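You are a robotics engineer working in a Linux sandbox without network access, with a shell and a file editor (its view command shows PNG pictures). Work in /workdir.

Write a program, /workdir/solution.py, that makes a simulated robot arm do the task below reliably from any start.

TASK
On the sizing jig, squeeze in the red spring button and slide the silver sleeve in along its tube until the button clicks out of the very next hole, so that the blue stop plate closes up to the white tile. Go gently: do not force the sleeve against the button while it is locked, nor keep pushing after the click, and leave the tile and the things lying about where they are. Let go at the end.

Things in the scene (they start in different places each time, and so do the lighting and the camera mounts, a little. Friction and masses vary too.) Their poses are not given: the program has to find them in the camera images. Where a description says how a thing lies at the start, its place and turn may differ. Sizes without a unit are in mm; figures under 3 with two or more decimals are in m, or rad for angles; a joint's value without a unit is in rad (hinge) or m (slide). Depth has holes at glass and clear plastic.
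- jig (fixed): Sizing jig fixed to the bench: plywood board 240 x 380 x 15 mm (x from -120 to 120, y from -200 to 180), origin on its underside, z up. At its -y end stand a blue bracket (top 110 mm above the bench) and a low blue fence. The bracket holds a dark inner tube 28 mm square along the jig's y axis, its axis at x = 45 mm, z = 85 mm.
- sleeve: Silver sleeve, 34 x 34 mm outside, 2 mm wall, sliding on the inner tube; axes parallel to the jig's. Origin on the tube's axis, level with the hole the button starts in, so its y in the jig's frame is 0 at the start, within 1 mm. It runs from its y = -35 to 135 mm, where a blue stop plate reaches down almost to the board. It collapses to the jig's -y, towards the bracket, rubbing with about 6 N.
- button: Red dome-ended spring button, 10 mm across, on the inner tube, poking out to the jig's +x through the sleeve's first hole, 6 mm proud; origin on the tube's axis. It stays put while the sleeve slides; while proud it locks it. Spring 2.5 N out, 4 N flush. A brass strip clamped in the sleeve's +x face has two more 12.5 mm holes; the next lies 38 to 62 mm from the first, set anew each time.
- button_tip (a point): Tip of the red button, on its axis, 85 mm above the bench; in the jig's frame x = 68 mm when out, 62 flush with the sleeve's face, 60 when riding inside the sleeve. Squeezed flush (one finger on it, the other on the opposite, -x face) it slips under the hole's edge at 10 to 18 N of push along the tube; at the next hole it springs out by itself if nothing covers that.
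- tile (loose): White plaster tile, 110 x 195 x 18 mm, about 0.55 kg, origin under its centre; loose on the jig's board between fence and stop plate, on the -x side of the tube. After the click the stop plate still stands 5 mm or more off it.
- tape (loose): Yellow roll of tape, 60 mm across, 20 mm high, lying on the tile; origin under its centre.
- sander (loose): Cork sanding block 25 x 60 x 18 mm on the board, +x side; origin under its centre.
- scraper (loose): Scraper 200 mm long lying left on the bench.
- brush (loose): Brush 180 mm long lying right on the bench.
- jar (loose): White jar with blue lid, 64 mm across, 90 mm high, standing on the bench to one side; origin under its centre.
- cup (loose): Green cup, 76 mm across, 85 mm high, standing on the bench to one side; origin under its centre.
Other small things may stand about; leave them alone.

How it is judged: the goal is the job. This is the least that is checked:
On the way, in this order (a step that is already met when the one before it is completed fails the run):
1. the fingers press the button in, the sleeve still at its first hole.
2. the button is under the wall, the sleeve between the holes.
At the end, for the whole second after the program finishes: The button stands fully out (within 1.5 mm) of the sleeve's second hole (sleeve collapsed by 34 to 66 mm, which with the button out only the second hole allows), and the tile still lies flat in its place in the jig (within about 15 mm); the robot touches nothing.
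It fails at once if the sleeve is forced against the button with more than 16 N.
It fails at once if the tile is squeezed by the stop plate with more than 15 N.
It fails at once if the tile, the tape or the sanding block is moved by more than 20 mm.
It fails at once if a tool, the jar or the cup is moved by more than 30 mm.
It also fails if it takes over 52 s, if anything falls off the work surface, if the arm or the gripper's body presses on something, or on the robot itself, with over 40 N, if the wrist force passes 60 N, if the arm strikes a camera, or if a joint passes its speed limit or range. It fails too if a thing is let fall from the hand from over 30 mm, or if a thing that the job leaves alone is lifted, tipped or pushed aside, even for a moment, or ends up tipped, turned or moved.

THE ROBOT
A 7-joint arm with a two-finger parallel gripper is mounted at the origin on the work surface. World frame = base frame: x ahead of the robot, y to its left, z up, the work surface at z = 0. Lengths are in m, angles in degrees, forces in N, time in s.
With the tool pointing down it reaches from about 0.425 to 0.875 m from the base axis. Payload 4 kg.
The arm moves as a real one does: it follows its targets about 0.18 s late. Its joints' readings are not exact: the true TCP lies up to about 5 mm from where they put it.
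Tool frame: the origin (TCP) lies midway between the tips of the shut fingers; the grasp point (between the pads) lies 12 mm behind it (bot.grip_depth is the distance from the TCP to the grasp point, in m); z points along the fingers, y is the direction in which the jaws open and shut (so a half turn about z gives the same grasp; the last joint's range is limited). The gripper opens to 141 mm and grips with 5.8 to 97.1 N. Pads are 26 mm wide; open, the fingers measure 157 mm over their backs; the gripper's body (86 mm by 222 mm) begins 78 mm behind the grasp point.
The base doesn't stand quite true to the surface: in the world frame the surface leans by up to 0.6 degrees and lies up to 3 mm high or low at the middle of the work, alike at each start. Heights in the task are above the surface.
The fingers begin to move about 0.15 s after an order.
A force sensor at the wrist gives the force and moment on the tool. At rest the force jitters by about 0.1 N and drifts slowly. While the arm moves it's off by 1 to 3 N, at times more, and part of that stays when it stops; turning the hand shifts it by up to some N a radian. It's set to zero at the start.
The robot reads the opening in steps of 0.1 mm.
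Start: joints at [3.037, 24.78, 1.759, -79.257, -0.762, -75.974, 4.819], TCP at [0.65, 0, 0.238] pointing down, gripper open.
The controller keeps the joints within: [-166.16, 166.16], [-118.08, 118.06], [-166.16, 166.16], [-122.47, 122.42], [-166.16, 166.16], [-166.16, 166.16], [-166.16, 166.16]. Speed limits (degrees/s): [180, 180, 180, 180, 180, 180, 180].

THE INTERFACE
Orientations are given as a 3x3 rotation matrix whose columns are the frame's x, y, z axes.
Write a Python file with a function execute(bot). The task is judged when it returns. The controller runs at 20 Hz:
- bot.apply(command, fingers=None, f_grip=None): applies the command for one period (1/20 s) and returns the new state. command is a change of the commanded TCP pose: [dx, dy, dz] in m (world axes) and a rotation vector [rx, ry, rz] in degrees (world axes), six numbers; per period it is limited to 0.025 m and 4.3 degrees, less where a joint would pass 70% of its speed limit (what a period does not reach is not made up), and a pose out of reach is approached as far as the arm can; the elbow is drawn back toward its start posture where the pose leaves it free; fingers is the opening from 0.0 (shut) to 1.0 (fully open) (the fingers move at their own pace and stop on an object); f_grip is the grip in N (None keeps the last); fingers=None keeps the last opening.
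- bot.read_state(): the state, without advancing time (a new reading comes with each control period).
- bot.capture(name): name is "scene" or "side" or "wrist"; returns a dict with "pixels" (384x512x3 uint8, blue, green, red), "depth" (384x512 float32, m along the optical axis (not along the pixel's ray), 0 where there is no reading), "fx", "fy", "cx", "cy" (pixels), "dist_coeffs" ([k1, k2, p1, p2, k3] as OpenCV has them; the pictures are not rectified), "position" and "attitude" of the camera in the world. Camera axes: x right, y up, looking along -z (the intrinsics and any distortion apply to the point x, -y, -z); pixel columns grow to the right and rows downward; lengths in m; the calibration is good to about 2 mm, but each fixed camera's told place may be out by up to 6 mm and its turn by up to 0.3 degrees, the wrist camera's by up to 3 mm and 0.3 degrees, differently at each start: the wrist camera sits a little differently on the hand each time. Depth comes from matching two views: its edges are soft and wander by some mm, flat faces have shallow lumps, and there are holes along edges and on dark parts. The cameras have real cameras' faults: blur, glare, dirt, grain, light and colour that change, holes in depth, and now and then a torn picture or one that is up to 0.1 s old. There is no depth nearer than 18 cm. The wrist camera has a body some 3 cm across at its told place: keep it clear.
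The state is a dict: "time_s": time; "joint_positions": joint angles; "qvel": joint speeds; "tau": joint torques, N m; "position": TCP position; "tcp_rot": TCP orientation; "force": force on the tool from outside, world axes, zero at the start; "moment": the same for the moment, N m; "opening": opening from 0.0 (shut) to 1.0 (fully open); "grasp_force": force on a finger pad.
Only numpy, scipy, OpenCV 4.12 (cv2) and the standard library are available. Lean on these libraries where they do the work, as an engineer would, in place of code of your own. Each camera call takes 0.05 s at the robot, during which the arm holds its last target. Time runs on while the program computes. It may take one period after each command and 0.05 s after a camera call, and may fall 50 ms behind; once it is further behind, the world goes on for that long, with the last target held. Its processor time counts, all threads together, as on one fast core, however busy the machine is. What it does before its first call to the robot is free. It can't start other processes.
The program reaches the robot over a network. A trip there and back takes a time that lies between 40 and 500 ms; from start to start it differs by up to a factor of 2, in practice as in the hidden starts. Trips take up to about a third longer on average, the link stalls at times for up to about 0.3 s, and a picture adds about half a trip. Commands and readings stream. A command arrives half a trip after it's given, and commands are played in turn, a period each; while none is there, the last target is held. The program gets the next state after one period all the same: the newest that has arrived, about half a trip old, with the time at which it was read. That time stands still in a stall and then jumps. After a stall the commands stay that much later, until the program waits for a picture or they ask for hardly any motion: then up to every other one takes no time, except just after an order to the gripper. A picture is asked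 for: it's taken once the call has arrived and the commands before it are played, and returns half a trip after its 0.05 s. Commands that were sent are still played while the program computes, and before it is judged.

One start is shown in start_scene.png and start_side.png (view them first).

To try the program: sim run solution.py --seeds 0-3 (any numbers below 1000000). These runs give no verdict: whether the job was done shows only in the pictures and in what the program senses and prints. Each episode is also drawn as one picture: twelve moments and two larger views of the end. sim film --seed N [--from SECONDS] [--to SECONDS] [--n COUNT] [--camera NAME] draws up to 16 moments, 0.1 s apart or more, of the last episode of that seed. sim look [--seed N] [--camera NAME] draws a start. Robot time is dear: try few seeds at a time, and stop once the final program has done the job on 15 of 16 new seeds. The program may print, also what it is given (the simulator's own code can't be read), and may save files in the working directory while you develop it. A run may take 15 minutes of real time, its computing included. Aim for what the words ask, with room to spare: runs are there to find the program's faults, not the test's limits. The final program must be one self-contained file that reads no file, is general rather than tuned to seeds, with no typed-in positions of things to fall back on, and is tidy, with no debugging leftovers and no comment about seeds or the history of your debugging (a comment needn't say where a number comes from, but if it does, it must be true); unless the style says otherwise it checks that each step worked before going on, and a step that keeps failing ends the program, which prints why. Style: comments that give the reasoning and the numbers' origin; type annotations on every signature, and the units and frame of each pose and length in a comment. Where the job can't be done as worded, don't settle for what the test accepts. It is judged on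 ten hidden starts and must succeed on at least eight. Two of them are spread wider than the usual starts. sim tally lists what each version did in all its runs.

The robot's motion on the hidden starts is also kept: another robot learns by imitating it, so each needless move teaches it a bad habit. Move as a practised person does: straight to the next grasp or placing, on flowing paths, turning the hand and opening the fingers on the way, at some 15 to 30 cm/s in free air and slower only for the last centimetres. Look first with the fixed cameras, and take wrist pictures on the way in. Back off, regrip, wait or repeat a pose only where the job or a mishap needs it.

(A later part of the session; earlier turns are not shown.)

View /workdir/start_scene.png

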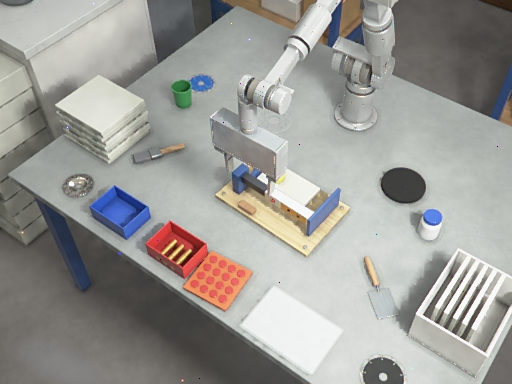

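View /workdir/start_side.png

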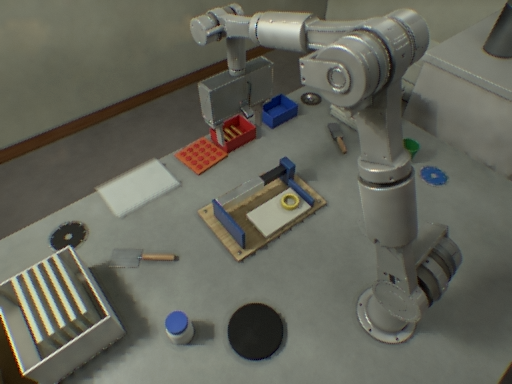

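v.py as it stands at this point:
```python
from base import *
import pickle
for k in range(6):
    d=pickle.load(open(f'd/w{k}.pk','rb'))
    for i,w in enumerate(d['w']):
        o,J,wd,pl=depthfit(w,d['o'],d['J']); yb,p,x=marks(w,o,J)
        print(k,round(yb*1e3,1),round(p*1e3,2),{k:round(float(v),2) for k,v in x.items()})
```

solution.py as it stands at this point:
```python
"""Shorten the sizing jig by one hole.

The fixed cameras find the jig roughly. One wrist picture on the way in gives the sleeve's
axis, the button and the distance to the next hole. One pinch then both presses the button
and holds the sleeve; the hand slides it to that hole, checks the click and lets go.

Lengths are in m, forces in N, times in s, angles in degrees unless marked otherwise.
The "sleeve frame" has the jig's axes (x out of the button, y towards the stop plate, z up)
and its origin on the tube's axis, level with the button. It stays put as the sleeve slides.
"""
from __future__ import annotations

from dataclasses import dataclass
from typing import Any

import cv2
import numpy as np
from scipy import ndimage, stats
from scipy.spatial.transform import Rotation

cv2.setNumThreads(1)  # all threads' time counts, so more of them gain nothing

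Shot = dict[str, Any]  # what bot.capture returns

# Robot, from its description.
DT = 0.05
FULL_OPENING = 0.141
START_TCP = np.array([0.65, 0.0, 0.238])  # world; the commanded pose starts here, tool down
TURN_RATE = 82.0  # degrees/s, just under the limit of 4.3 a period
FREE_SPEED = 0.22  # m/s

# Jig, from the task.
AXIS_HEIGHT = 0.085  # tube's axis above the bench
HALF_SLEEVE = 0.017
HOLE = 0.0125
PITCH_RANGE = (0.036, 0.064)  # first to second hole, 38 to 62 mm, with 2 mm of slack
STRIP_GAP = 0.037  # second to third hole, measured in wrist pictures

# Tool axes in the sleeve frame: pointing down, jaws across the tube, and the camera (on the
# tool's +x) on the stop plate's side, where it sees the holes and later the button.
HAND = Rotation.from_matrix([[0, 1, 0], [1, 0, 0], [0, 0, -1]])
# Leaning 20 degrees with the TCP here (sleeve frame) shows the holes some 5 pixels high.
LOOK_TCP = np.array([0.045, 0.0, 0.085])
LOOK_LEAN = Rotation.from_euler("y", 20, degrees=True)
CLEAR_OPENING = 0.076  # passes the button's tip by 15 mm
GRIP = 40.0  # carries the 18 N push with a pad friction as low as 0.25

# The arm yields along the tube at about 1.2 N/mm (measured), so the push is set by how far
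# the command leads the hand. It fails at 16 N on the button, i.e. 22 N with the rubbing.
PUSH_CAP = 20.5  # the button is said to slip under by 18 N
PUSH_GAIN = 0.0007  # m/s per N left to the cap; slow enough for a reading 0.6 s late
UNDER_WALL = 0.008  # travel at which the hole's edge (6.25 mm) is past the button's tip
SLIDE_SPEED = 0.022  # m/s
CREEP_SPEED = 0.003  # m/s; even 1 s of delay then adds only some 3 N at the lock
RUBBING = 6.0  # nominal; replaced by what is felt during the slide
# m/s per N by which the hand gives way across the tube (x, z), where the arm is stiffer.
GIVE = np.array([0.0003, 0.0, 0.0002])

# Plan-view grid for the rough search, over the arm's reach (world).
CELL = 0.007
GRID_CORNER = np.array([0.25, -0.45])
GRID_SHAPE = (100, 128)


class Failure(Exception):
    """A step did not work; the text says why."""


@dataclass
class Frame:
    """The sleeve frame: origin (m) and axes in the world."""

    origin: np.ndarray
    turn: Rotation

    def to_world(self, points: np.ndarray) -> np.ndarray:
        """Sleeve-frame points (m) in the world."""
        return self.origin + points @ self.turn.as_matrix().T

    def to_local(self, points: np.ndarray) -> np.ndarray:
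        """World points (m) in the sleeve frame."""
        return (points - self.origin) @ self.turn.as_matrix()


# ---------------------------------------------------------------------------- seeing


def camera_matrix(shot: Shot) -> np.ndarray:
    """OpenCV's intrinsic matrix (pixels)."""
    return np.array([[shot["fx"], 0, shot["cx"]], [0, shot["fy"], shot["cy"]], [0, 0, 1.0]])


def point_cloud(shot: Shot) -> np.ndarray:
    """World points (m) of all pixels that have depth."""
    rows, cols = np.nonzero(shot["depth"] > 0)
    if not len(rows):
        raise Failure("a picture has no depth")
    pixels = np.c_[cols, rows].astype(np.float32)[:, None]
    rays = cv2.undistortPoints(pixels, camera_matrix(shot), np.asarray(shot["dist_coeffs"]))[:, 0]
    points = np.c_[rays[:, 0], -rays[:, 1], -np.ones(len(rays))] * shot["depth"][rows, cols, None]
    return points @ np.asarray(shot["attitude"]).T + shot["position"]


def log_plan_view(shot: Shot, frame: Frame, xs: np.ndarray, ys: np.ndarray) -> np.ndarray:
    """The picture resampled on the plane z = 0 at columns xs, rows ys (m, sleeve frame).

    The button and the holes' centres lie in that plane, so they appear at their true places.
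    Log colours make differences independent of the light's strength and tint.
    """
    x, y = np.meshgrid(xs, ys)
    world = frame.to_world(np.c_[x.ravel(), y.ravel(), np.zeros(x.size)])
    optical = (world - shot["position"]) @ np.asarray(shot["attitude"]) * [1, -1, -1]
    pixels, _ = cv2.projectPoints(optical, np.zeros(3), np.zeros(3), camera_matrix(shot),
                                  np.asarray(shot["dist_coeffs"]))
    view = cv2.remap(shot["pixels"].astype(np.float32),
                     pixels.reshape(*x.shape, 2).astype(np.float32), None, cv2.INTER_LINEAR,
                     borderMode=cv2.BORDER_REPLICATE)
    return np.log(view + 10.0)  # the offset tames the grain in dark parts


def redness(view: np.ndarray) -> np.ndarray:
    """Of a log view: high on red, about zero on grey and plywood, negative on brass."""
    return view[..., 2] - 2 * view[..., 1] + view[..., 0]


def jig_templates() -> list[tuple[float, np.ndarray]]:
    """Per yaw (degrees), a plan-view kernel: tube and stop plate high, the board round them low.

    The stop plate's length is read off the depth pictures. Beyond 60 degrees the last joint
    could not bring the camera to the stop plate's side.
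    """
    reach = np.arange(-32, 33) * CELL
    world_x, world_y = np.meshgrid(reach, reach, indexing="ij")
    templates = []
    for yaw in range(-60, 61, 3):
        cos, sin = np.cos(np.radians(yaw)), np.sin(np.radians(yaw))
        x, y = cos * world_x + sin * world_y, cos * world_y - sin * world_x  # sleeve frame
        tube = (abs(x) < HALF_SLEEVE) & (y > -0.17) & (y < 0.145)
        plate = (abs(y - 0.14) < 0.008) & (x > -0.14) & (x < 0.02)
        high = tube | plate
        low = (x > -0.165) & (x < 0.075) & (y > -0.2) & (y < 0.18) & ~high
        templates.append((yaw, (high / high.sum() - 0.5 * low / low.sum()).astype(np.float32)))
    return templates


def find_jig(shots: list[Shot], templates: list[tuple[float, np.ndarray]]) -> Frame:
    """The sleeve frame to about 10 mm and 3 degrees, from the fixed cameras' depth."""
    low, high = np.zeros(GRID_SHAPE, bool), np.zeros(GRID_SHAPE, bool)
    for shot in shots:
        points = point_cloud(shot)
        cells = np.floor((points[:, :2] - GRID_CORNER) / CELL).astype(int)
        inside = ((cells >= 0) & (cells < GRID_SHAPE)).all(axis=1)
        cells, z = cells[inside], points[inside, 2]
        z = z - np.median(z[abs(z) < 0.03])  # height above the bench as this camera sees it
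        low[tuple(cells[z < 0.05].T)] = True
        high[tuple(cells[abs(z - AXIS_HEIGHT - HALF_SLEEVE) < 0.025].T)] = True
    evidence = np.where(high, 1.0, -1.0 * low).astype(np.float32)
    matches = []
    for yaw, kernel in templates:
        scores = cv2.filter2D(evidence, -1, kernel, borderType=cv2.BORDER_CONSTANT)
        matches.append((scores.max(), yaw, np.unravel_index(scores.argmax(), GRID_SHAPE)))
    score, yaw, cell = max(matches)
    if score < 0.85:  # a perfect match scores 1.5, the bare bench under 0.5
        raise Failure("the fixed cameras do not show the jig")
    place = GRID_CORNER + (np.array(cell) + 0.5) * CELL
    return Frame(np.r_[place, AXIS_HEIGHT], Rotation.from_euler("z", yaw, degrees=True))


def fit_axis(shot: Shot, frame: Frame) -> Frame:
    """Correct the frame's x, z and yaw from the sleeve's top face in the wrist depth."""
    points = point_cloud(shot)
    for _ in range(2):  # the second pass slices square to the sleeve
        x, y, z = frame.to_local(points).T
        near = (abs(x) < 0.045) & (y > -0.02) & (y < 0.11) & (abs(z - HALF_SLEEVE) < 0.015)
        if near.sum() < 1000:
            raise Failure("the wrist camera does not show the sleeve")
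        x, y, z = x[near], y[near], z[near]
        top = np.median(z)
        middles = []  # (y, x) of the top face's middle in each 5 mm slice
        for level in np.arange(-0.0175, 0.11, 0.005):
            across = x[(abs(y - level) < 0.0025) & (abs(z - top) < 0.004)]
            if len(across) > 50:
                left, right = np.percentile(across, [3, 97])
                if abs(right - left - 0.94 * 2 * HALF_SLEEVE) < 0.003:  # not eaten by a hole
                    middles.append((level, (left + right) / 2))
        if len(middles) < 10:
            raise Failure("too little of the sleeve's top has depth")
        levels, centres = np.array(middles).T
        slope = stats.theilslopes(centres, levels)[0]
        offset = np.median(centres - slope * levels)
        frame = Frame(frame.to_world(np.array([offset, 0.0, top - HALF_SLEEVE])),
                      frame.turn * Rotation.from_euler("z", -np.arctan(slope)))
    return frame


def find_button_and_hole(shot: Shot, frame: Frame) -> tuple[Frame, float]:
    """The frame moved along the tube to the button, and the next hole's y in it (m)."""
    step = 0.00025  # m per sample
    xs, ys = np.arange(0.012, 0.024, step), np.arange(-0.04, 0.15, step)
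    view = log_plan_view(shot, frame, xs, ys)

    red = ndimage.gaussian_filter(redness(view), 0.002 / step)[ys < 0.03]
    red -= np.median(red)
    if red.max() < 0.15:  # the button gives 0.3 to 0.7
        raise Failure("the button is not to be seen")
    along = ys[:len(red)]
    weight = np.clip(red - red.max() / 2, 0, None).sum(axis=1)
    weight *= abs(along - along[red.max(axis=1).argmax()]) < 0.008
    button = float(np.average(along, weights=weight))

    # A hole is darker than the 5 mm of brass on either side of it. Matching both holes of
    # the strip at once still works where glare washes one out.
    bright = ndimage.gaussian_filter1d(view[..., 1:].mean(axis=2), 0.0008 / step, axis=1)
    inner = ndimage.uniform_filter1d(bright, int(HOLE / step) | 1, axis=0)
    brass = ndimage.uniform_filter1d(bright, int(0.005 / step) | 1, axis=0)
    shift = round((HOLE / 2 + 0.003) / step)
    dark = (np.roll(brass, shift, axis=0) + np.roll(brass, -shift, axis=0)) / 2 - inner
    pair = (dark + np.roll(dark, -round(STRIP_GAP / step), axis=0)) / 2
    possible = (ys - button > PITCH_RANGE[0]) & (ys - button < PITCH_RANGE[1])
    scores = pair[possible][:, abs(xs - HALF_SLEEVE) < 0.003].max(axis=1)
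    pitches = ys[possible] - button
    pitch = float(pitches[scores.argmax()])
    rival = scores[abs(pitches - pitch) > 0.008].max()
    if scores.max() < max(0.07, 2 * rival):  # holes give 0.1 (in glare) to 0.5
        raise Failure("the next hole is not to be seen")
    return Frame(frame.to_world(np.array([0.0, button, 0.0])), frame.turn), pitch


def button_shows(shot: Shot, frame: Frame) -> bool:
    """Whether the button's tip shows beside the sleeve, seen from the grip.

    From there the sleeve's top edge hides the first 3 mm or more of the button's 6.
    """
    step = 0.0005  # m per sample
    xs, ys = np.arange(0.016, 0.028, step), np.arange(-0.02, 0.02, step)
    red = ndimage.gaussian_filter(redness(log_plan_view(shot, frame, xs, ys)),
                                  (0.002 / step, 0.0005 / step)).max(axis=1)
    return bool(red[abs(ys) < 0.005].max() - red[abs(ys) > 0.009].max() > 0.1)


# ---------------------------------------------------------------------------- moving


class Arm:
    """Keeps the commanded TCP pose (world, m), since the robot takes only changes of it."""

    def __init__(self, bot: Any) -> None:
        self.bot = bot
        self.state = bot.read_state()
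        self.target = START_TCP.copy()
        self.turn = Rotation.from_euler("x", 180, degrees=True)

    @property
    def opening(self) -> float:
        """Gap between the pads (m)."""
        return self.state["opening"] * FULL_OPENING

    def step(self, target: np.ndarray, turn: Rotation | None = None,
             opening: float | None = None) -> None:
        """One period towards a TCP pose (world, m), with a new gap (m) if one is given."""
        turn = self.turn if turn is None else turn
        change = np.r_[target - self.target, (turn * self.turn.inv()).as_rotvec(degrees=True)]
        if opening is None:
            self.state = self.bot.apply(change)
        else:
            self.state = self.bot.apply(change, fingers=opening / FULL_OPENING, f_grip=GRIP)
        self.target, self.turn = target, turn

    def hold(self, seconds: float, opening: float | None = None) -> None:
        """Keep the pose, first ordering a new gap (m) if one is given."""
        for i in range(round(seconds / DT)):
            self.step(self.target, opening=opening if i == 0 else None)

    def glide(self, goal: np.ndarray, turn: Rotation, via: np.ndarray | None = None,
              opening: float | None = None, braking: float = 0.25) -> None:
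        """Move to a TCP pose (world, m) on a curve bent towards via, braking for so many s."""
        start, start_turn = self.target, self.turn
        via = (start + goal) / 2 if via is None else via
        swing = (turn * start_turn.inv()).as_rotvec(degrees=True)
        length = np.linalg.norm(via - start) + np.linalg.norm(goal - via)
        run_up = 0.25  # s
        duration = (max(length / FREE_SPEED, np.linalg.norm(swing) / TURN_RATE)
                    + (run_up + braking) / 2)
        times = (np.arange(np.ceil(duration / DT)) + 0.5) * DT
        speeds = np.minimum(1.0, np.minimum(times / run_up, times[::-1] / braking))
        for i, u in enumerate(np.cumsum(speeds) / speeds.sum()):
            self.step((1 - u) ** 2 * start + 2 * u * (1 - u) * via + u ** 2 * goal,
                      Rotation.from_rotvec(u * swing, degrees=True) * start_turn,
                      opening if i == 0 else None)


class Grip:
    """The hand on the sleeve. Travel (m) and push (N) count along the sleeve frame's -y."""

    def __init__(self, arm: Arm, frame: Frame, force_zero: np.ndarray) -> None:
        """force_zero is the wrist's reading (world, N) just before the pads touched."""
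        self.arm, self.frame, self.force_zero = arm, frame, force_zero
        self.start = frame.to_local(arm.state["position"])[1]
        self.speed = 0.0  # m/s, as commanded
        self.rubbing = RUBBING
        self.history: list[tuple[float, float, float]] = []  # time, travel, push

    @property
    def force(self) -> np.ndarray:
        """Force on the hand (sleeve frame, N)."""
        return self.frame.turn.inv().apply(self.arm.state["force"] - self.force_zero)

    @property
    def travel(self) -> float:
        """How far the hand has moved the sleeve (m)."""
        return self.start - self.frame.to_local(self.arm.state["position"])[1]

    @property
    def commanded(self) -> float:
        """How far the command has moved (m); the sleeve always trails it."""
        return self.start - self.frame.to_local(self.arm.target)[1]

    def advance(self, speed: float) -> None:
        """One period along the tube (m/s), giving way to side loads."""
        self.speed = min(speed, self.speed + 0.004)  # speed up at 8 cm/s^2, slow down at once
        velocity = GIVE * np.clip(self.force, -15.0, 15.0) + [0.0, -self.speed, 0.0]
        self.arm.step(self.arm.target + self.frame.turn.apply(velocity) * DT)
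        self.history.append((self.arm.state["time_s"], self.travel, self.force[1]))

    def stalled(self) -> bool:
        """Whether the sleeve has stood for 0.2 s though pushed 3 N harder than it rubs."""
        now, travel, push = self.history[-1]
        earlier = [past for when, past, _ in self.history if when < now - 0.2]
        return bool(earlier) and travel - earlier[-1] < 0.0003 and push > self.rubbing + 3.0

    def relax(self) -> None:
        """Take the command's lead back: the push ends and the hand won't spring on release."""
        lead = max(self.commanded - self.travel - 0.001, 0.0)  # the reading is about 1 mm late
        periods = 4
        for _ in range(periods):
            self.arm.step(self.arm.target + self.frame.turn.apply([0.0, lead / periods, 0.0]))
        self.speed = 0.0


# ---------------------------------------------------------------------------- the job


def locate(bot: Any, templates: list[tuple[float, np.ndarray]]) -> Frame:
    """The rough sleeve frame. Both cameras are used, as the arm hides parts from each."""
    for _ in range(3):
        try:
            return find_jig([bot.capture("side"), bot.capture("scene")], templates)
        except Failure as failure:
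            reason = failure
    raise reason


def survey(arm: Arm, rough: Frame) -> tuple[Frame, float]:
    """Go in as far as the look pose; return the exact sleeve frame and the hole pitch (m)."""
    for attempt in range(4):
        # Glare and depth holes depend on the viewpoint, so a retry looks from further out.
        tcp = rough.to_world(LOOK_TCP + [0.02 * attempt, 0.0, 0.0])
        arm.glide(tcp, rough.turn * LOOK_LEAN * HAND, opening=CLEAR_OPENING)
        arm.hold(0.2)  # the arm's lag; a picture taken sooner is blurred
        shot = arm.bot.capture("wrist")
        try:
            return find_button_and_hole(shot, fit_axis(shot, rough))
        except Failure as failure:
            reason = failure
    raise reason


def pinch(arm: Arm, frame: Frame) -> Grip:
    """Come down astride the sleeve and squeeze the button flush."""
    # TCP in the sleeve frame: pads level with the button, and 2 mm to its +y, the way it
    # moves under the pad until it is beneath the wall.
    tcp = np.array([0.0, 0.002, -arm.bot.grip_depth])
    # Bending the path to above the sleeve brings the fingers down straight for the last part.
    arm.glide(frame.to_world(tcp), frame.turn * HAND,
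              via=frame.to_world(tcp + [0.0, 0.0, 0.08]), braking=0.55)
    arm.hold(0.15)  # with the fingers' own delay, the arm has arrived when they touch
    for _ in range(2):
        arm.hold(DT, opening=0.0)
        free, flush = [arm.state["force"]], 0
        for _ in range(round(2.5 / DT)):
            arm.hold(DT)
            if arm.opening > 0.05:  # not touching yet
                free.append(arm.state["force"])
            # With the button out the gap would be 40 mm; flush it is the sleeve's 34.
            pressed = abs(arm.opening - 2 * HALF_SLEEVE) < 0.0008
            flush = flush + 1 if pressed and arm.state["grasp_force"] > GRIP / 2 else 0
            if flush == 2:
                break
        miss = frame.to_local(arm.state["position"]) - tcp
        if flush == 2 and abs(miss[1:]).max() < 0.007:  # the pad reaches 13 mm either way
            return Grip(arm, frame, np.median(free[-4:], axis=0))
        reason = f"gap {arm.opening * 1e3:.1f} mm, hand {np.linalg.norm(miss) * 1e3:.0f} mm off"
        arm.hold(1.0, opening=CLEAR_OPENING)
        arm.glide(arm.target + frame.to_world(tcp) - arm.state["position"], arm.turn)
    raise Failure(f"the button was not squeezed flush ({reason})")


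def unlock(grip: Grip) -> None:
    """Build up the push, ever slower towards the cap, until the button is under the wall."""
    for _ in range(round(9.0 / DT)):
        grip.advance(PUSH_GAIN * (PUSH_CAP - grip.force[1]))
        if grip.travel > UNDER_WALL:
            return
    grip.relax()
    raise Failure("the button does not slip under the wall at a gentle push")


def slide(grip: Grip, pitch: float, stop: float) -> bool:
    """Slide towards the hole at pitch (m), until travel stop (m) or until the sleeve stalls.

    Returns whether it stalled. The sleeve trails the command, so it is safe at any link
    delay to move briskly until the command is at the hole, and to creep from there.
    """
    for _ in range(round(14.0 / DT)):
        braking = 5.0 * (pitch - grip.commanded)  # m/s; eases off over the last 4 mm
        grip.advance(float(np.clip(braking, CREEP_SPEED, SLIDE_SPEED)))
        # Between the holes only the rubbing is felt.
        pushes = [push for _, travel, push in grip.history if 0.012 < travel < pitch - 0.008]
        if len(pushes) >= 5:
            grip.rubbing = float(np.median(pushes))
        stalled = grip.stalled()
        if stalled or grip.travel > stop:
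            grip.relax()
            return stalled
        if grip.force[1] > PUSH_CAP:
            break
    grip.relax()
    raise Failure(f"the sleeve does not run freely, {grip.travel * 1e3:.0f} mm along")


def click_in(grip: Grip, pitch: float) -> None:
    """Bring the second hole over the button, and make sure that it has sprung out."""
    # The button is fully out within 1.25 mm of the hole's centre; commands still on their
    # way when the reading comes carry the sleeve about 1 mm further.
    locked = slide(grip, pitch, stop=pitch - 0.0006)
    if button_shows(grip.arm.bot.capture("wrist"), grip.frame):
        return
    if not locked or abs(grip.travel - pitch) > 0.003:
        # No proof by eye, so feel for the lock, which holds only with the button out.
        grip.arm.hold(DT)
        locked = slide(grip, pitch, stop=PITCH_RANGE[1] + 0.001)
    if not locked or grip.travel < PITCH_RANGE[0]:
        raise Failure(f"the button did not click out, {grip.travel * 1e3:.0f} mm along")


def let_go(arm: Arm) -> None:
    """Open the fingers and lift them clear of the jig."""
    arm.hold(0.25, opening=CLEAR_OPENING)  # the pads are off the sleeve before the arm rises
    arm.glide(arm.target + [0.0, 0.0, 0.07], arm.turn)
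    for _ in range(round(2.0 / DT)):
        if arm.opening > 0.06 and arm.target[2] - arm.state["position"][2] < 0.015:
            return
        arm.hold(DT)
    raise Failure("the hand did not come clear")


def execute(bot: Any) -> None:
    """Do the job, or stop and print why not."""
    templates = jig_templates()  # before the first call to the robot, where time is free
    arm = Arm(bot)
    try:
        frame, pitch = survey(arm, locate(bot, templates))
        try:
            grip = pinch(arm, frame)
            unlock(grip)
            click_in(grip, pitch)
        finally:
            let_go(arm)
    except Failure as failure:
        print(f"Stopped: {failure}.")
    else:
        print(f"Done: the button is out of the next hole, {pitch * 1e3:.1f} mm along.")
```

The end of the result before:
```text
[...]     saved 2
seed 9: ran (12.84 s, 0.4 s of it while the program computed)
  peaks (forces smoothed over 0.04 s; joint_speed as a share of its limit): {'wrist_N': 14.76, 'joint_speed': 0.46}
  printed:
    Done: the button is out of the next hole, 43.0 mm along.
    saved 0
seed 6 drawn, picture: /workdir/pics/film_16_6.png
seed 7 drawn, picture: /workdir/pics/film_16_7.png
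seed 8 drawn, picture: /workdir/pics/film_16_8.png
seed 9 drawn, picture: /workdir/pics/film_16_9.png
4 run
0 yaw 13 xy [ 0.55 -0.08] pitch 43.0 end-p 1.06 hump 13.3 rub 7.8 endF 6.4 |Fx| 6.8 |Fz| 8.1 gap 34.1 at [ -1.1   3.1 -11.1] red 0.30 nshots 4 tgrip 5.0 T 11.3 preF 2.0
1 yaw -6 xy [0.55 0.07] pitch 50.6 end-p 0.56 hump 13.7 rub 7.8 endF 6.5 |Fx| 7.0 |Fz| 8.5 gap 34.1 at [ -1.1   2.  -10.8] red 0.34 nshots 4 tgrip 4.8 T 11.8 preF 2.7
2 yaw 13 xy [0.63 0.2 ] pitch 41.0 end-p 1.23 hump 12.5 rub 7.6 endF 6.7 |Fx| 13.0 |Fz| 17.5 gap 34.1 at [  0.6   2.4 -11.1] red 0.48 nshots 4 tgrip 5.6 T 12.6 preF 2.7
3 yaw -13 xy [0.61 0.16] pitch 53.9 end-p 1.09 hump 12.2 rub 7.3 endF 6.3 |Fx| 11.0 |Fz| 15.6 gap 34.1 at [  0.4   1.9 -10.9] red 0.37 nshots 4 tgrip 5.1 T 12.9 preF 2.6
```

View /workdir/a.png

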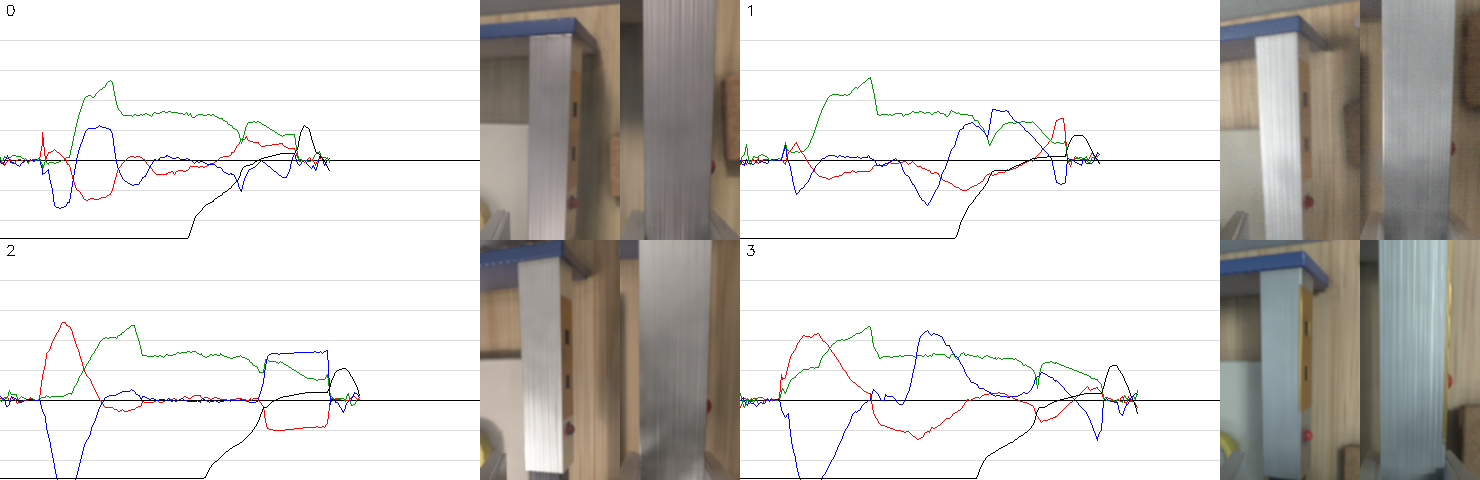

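```bash
cd /workdir; python3 an.py 3 3 v
```

View /workdir/pics/film_16_7.png

```text
3 yaw -13 xy [0.61 0.16] pitch 53.9 end-p 1.09 hump 12.2 rub 7.3 endF 6.3 |Fx| 11.0 |Fz| 15.6 gap 34.1 at [  0.4   1.9 -10.9] red 0.37 nshots 4 tgrip 5.1 T 12.9 preF 2.6
1.12 [  72.7 -143.6  153.1] [  70.4 -139.4  148.3] [ 0.7  0.3 -0.1] 141.0 87.39
1.24 [  71.6 -137.8  150.4] [  70.4 -139.4  148.4] [ 0.6  0.2 -0. ] 141.0 87.38
1.27 [  69.4 -126.3  144.9] [  70.4 -139.4  148.3] [ 0.5  0.1 -0.2] 141.0 87.38
1.43 [  66.7 -112.   138.1] [  70.4 -139.4  148.3] [ 0.6 -0.1 -0.1] 141.0 87.39
1.51 [ 64.  -97.6 131.3] [  70.2 -139.9  148.3] [0.7 0.4 0. ] 140.0 87.90
1.64 [ 61.2 -83.2 124.5] [  70.5 -140.5  149.4] [ 0.1 -0.4 -0.2] 124.3 88.50
1.68 [ 58.5 -68.9 117.7] [  70.6 -140.1  149.9] [-0.1 -1.4 -0.1] 119.8 88.08
1.82 [ 55.8 -54.5 110.9] [  69.5 -131.4  147.5] [ 0.3 -1.4  0.7] 98.5 79.40
1.94 [ 53.  -40.1 104.1] [  67.9 -119.2  140.7] [ 1.7  0.8 -1.8] 82.0 67.18
2.02 [ 50.3 -25.8  97.3] [  66.1 -109.1  135.3] [ 1.8 -0.7 -0.2] 77.0 57.05
2.12 [ 47.7 -12.1  90.9] [ 63.5 -94.2 128.5] [ 1.5 -0.7 -0.7] 76.2 42.15
2.24 [46.1 -3.5 86.8] [ 60.2 -76.8 120.6] [-0.9  0.2 -0.1] 76.0 24.78
2.31 [45.5 -0.6 85.4] [ 58.4 -67.1 116.1] [ 0.   0.7 -0.6] 76.0 15.03
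2.42 [45.5 -0.6 85.4] [ 55.6 -51.2 108.1] [-0.1  1.1  0.1] 76.0 -0.85
2.54 [45.5 -0.6 85.4] [ 53.5 -37.1 100.1] [0.5 0.3 0.1] 76.0 -14.90
3.21 [42.5 -0.5 84.2] [47.9 -5.7 86.1] [ 0.5 -0.2 -0.2] 76.0 -46.35
3.33 [34.2  0.  79.8] [47.2 -4.2 86. ] [ 0.1 -0.  -0.1] 76.0 -47.88
3.42 [22.8  0.7 70.2] [46.2 -2.  85.9] [ 0.1 -0.1  0. ] 76.0 -50.03
3.52 [13.4  1.2 56.7] [45.   0.5 85.3] [1.2 0.5 1.6] 76.0 -52.57
3.60 [ 6.5  1.6 40.1] [42.8  0.8 82. ] [ 0.5  1.1 -1. ] 76.0 -52.87
3.67 [ 2.7  1.8 23.6] [39.5 -0.4 79.6] [1.  0.5 0.1] 76.0 -51.63
3.79 [0.8 2.  9.1] [30.9 -0.6 72.5] [0.2 0.2 0.7] 76.0 -51.45
3.91 [ 0.2  2.  -2. ] [19.5  2.8 61.1] [-0.3 -1.1  1. ] 76.0 -54.84
3.99 [ 0.   2.  -9.1] [11.8  5.5 51.1] [ 0.5 -0.9 -0.4] 76.0 -57.50
4.10 [  0.    2.  -11.5] [ 4.6 10.9 38.2] [-1.3  1.1 -0. ] 76.0 -62.97
4.22 [  0.    2.  -11.5] [ 1.   9.4 21.9] [ 0.2 -1.3 -0.2] 76.0 -61.47
4.32 [  0.    2.  -11.5] [-1.4  9.6  8.7] [-0.6 -0.3 -0.1] 76.0 -61.65
4.41 [  0.    2.  -11.5] [-2.5  9.5 -1. ] [ 0.2 -0.5 -0.6] 76.0 -61.50
4.53 [  0.    2.  -11.5] [-3.2  9.3 -8.7] [-0.7  0.5 -0.8] 76.0 -61.34
4.61 [  0.    2.  -11.5] [ -2.5   7.8 -10.7] [-0.6  0.4 -0.5] 76.0 -59.86
4.71 [  0.    2.  -11.5] [ -1.1   5.3 -11.2] [ 0.2 -0.1  0.1] 76.0 -57.32
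4.81 [  0.    2.  -11.5] [ -0.    3.3 -11. ] [-0.1  0.1  0.2] 71.2 -55.34
4.90 [  0.    2.  -11.5] [  0.1   2.5 -11. ] [ 0.  -0.1  0. ] 59.4 -54.58
5.03 [  0.    2.  -11.5] [  0.7   2.  -10.9] [ 4.3  1.2 -1.6] 41.8 -54.08
5.11 [  0.    2.  -11.5] [  0.4   1.9 -10.9] [ 3.7  1.1 -3. ] 34.1 -53.95
5.22 [  0.1   1.8 -11.5] [  0.4   1.9 -10.9] [ 7.   3.2 -5.6] 34.1 -53.96
5.33 [  0.3   0.8 -11.7] [  0.4   1.9 -10.8] [ 8.3  3.8 -9.6] 34.1 -53.97
5.42 [  0.6  -0.4 -11.9] [  0.4   1.9 -10.8] [  9.5   4.5 -12.5] 34.1 -53.97
5.52 [  0.9  -1.5 -12.1] [  0.4   1.9 -10.8] [ 10.7   5.  -15.6] 34.1 -53.95
5.62 [  1.2  -2.5 -12.4] [  0.4   1.9 -10.8] [ 10.6   5.1 -15.1] 34.1 -53.96
5.72 [  1.5  -3.6 -12.7] [  0.4   1.9 -10.8] [ 10.6   5.4 -14.8] 34.1 -53.95
5.79 [  1.8  -4.7 -13. ] [  0.4   1.9 -10.8] [ 10.9   5.5 -14.6] 34.1 -53.97
5.92 [  2.2  -5.7 -13.3] [  0.4   1.9 -10.8] [ 10.2   6.9 -13.4] 34.1 -53.94
5.99 [  2.5  -6.7 -13.6] [  0.4   1.9 -10.8] [  9.7   7.5 -12.4] 34.1 -53.96
6.12 [  2.7  -7.5 -13.8] [  0.4   1.8 -10.8] [  8.4   8.8 -10.5] 34.1 -53.87
6.22 [  3.   -8.3 -14. ] [  0.4   1.7 -10.8] [ 7.3  9.7 -9. ] 34.1 -53.79
6.33 [  3.2  -9.1 -14.2] [  0.4   1.5 -10.8] [ 6.2 10.  -7.3] 34.1 -53.51
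6.42 [  3.4  -9.8 -14.3] [  0.4   0.9 -10.9] [ 5.  10.  -5.6] 34.1 -52.97
6.52 [  3.5 -10.6 -14.4] [  0.5   0.3 -10.9] [ 4.  10.2 -4.2] 34.1 -52.34
6.62 [  3.6 -11.3 -14.5] [  0.5   0.1 -10.9] [ 3.1 10.6 -2.4] 34.1 -52.10
6.69 [  3.7 -12.  -14.5] [  0.5  -0.1 -10.9] [ 2.5 11.1 -2.1] 34.1 -51.96
6.78 [  3.8 -12.6 -14.6] [  0.5  -0.3 -10.9] [ 2.1 11.2 -1.5] 34.1 -51.73
6.85 [  3.8 -13.3 -14.6] [  0.5  -0.5 -10.9] [ 1.6 11.6 -0.8] 34.1 -51.59
7.00 [  3.9 -13.9 -14.6] [  0.5  -0.6 -10.9] [ 1.  12.1  0. ] 34.1 -51.41
7.08 [  3.9 -14.5 -14.6] [  0.5  -2.1 -10.9] [-2.3  9.   1.8] 33.9 -49.93
7.21 [  3.8 -15.3 -14.6] [  0.5  -4.4 -10.9] [-3.8  6.9  0.4] 33.9 -47.69
7.31 [  3.7 -16.3 -14.6] [  0.5  -5.4 -10.9] [-4.3  7.2 -0.2] 33.9 -46.68
7.39 [  3.6 -17.2 -14.6] [  0.5  -5.9 -10.9] [-4.6  7.2  0.7] 33.9 -46.11
7.52 [  3.4 -18.3 -14.6] [  0.5  -6.7 -10.9] [-4.9  7.3  0.4] 33.9 -45.37
7.62 [  3.3 -20.3 -14.6] [  0.5  -7.3 -10.9] [-5.1  7.3 -0.4] 33.9 -44.79
7.71 [  3.1 -22.5 -14.6] [  0.5  -7.9 -10.9] [-5.3  7.2 -0.8] 33.9 -44.19
7.81 [  3.  -24.7 -14.6] [  0.5  -8.7 -11. ] [-5.3  7.3  0.6] 33.9 -43.38
7.90 [  2.8 -26.9 -14.6] [  0.5  -9.5 -11. ] [-5.7  7.4  2.4] 33.9 -42.52
8.00 [  2.6 -29.1 -14.5] [  0.5 -10.7 -11. ] [-6.2  7.1  6.2] 33.9 -41.38
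8.11 [  2.4 -31.3 -14.4] [  0.5 -12.1 -11.1] [-6.4  7.3 10.5] 33.9 -39.96
8.22 [  2.2 -33.5 -14.1] [  0.5 -13.7 -11.1] [-5.4  7.5 11.4] 33.9 -38.35
8.32 [  2.1 -35.7 -13.9] [  0.5 -15.4 -11.1] [-5.4  7.4 11.1] 33.9 -36.69
8.42 [  1.9 -37.9 -13.7] [  0.6 -17.5 -11.1] [-4.8  7.8 11.1] 33.9 -34.52
8.53 [  1.8 -40.1 -13.5] [  0.6 -19.9 -11.1] [-4.3  7.6 10.8] 33.9 -32.19
8.62 [  1.7 -42.3 -13.3] [  0.6 -21.9 -11.1] [-3.8  7.5 10.5] 33.9 -30.17
8.71 [  1.6 -44.5 -13.1] [  0.6 -23.9 -11.1] [-3.1  7.3  9.1] 33.9 -28.13
8.82 [  1.5 -46.7 -12.9] [  0.6 -26.3 -11.1] [-2.7  7.6  8.5] 33.9 -25.74
8.90 [  1.4 -48.8 -12.7] [  0.6 -28.3 -11.1] [-2.   7.1  7.3] 33.9 -23.71
9.03 [  1.3 -50.2 -12.6] [  0.6 -31.4 -11.1] [-1.3  7.7  5.9] 33.9 -20.63
9.12 [  1.3 -51.  -12.5] [  0.7 -33.5 -11. ] [-0.5  7.4  4.4] 33.9 -18.53
9.21 [  1.3 -51.5 -12.4] [  0.6 -35.5 -11. ] [-0.1  7.5  3.6] 33.9 -16.59
9.31 [  1.3 -51.8 -12.3] [  0.7 -37.7 -11. ] [0.3 7.3 2.9] 33.9 -14.32
9.38 [  1.3 -52.1 -12.2] [  0.7 -39.4 -11. ] [0.4 7.4 2.6] 33.9 -12.67
9.50 [  1.3 -52.4 -12.2] [  0.7 -41.3 -11. ] [0.7 6.8 1.9] 33.9 -10.74
9.62 [  1.3 -52.7 -12.2] [  0.7 -42.5 -11. ] [0.9 7.4 1.4] 33.9 -9.50
9.71 [  1.4 -53.  -12.1] [  0.7 -43.1 -11. ] [1.  7.1 1. ] 33.9 -8.90
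9.78 [  1.4 -53.3 -12.1] [  0.7 -43.5 -11. ] [1.1 7.1 0.7] 33.9 -8.55
9.85 [  1.4 -53.6 -12.1] [  0.7 -43.8 -11. ] [1.2 7.1 0.7] 33.9 -8.23
9.97 [  1.5 -53.9 -12.1] [  0.7 -44.3 -11. ] [1.  6.9 0.5] 33.9 -7.70
10.13 [  1.5 -54.2 -12.1] [  0.7 -45.  -11. ] [0.6 6.9 0.5] 33.9 -7.07
10.22 [  1.5 -54.5 -12.1] [  0.7 -45.4 -11. ] [0.1 6.9 0.5] 33.9 -6.63
10.31 [  1.5 -54.8 -12.1] [  0.7 -45.8 -11. ] [-0.1  6.5  0.8] 33.9 -6.20
10.40 [  1.5 -55.1 -12. ] [  0.7 -46.3 -11. ] [-0.3  5.7  1.2] 33.9 -5.70
10.49 [  1.5 -55.4 -12. ] [  0.7 -46.8 -11. ] [-0.6  5.6  1.1] 33.9 -5.20
10.62 [  1.5 -55.7 -12. ] [  0.7 -48.  -11. ] [-1.1  5.   2.4] 33.9 -4.06
10.71 [  1.4 -56.  -11.9] [  0.7 -50.3 -11. ] [-2.8  2.   4. ] 33.9 -1.79
10.81 [  1.3 -56.3 -11.9] [  0.7 -50.8 -11.1] [-3.8  5.8  4.5] 33.9 -1.20
10.91 [  1.2 -56.6 -11.8] [  0.7 -51.  -11.1] [-3.3  6.2  4.2] 33.9 -1.05
11.02 [  1.1 -56.9 -11.7] [  0.7 -51.5 -11.1] [-3.1  6.3  3.8] 33.9 -0.57
11.11 [  1.1 -54.7 -11.7] [  0.7 -51.8 -11.1] [-2.8  6.1  3.1] 33.9 -0.25
11.16 [  1.1 -52.5 -11.7] [  0.7 -52.  -11.1] [-2.6  6.1  3.1] 33.9 -0.04
11.82 [  1.1 -52.5 -11.7] [  0.7 -53.1 -11. ] [ 2.3  4.  -2.5] 33.9 1.09
11.93 [  1.1 -52.5 -11.7] [  0.7 -53.1 -11. ] [ 1.8  3.5 -3.8] 33.9 1.09
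12.04 [  1.1 -52.5 -10.7] [  0.7 -53.1 -10.9] [ 2.1  3.4 -6.8] 33.9 1.09
12.13 [  1.1 -52.5  -2.7] [  0.7 -53.1 -10.9] [ 1.2  2.6 -5.2] 33.9 1.09
12.24 [  1.1 -52.5  13.3] [  0.5 -55.9 -10.4] [ 0.3 -0.1  0.2] 40.7 3.86
12.35 [  1.1 -52.5  33.3] [  1.  -57.6 -10.4] [ 0.3 -0.1 -0.2] 55.3 5.51
12.44 [  1.1 -52.5  49.3] [  1.5 -57.9 -10.2] [-0.3 -0.2 -0.4] 68.1 5.83
12.54 [  1.1 -52.5  57.3] [  2.2 -57.   -8.7] [-0.  -0.1 -2. ] 75.1 4.96
12.65 [  1.1 -52.5  58.3] [  1.6 -55.5   1.9] [-0.4  0.8 -1.6] 75.9 3.48
12.74 [  1.1 -52.5  58.3] [  1.8 -53.9  17.4] [ 0.7  0.  -0.5] 76.0 1.83
12.84 [  1.1 -52.5  58.3] [  1.7 -52.   34.6] [-0.3  0.6  0.8] 76.0 -0.09
12.94 [  1.1 -52.5  58.3] [  0.9 -49.8  47.6] [-1.3  1.6  0.9] 76.0 -2.23
```

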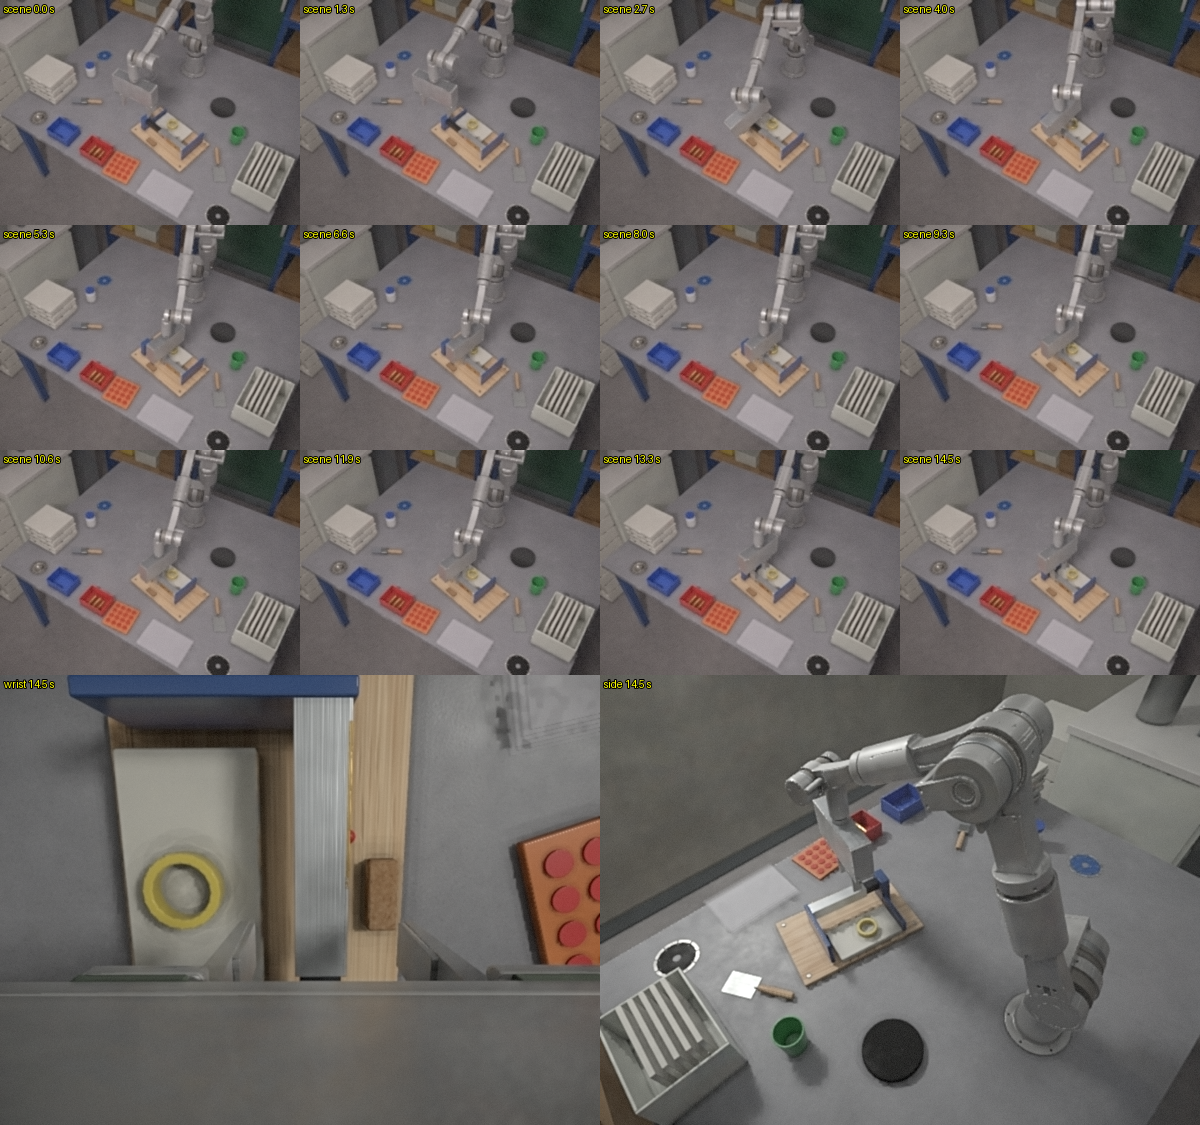

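```bash
cd /workdir; python3 - <<'E'
s=open('solution.py').read()
s=s.replace('''        lead = max(self.commanded - self.travel - 0.001, 0.0)  # the reading is about 1 mm late
''','''        # With the lead gone the arm still pushes some 3 N (measured), hence 3 mm more.
        lead = max(self.commanded - self.travel, 0.0) + 0.003
''')
s=s.replace('''carry the sleeve about 1 mm further.
    locked = slide(grip, pitch, stop=pitch - 0.0006)''','''carry the sleeve 1 to 2 mm further.
    locked = slide(grip, pitch, stop=pitch - 0.001)''')
open('solution.py','w').write(s)
E
for e in -0.008 0.005; do cat solution.py tail.py - > test.py <<E
_c2=click_in
def click_in(g,p): print('true',p); _c2(g,p+($e))
E
sim run test.py --seeds 10 | grep -v drawn; done; python3 an.py 4 5
```

View /workdir/a.png

```text
seed 10: ran (20.42 s, 0.29 s of it while the program computed)
  peaks (forces smoothed over 0.04 s; joint_speed as a share of its limit): {'wrist_N': 25.22, 'joint_speed': 0.5}
  printed:
    true 0.045227325110039775
    Done: the button is out of the next hole, 45.2 mm along.
    saved 4
1 run
seed 10: ran (13.54 s, 0.13 s of it while the program computed)
  peaks (forces smoothed over 0.04 s; joint_speed as a share of its limit): {'wrist_N': 25.64, 'joint_speed': 0.49}
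  printed:
    true 0.04527683986268564
    Done: the button is out of the next hole, 45.3 mm along.
    saved 5
1 run
4 yaw -16 xy [ 0.6  -0.14] pitch 37.2 end-p 9.46 hump 13.1 rub 7.1 endF 11.8 |Fx| 19.3 |Fz| 16.6 gap 34.1 at [  2.8   2.4 -10.8] red -0.00 nshots 4 tgrip 4.4 T 18.9 preF 3.0
Traceback (most recent call last):
  File "/workdir/an.py", line 12, in <module>
    print(k,'yaw %.0f xy %s pitch %.1f end-p %.2f hump %.1f rub %.1f endF %.1f |Fx| %.1f |Fz| %.1f gap %.1f at %s red %.2f nshots %d tgrip %.1f T %.1f preF %.1f'%(np.degrees(np.arctan2(J[1,0],J[0,0])),o[:2].round(2),p,tr[i1-2]-p,F[g&(tr<10),1].max(),d.get('rub',0),F[g&(tr>p-2),1].max(),abs(F[g,0]).max(),abs(F[g,2]).max(),op[i0+5],P[i0+2].round(1),red[abs(ys)<.005].max()-red[abs(ys)>.009].max(),len(d['shots']),t[i0],t[-1],np.linalg.norm(F[:i0-4],axis=1).max()))
                                                                                                                                                                                                                                                                         ~~~~~~~~~~~~~~~~~~~^^
ValueError: zero-size array to reduction operation maximum which has no identity
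```

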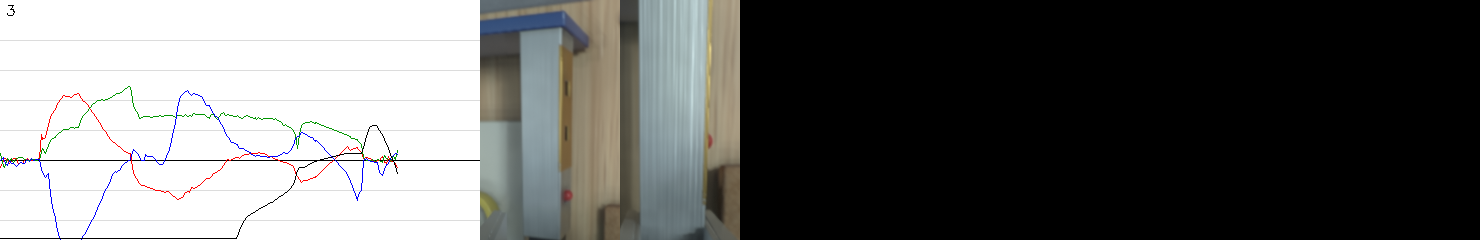

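```bash
cd /workdir; sed -i 's/g&(tr>p-2)/g\&(tr>tr[i1-2]-3)/' an.py; python3 an.py 4 5
```

View /workdir/a.png

```text
4 yaw -16 xy [ 0.6  -0.14] pitch 37.2 end-p 9.46 hump 13.1 rub 7.1 endF 11.8 |Fx| 19.3 |Fz| 16.6 gap 34.1 at [  2.8   2.4 -10.8] red -0.00 nshots 4 tgrip 4.4 T 18.9 preF 3.0
5 yaw -16 xy [ 0.6  -0.14] pitch 50.3 end-p -3.61 hump 12.6 rub 7.2 endF 10.8 |Fx| 19.0 |Fz| 19.3 gap 34.1 at [  2.9   2.4 -10.8] red 0.51 nshots 4 tgrip 4.3 T 12.1 preF 3.6
```

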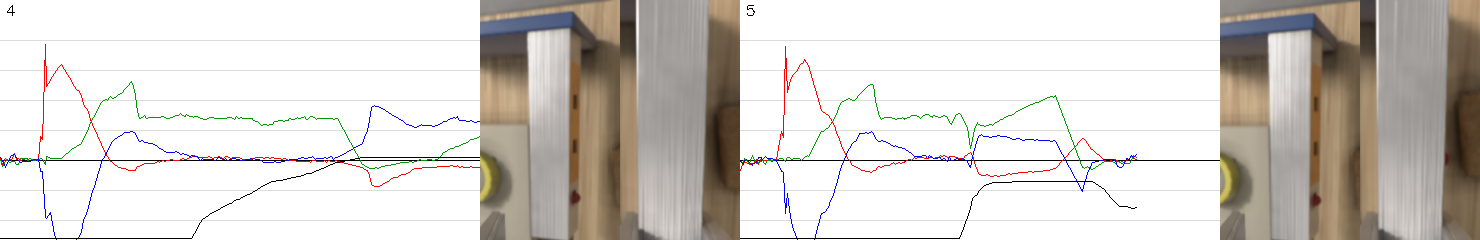

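```bash
cd /workdir; cat > v.py <<'E'
import pickle
from solution import *
np.set_printoptions(precision=4,suppress=True)
o=pickle.load(open('d/p0.pk','rb')); s=o['s']; w=o['wrist']
Rc=s['tcp_rot'].T@w['attitude']; pc=s['tcp_rot'].T@(w['position']-s['position']); print(Rc,pc)
for k in range(6):
    d=pickle.load(open(f'd/r{k}.pk','rb')); w=[s for s in d['shots'] if s[0]=='wrist'][0][1]
    T=point_cloud(dict(w,attitude=Rc,position=pc))*1e3
    L=d['log']; i0=np.argmax([l['opening']*141<35 for l in L]); x=((L[i0+2]['position']-d['o'])@d['J'])[0]*1e3
    r=[]
    for sg in(1,-1):
        m=(T[:,2]<3)&(T[:,2]>-25)&(abs(T[:,0])<16)&(sg*T[:,1]>25)&(sg*T[:,1]<55); r.append(np.percentile(sg*T[m,1],[10,25,50])*sg); n=m.sum()
    print(k,round(x,1),n,((r[0]+r[1])/2).round(1),(r[0]-r[1]).round(1))
E
python3 v.py
```

```text
[[-0.0003  0.9772  0.2121]
 [ 1.      0.0005 -0.0008]
 [-0.0009  0.2121 -0.9772]] [ 0.0663 -0.0154 -0.1969]
0 -1.1 272 [ 0.6  0.6 -0.1] [75.  75.5 77.4]
1 -1.1 252 [ 0.1  0.1 -0.3] [74.4 75.  76.6]
2 0.6 261 [-1.4 -1.4 -1.7] [75.2 75.7 77.4]
3 0.4 277 [-1.5 -1.4 -1.7] [74.5 75.3 77.4]
4 2.8 300 [-2.4 -2.4 -2.6] [75.4 75.9 77.9]
5 2.9 288 [-2.5 -2.5 -2.8] [75.1 75.7 77.5]
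```

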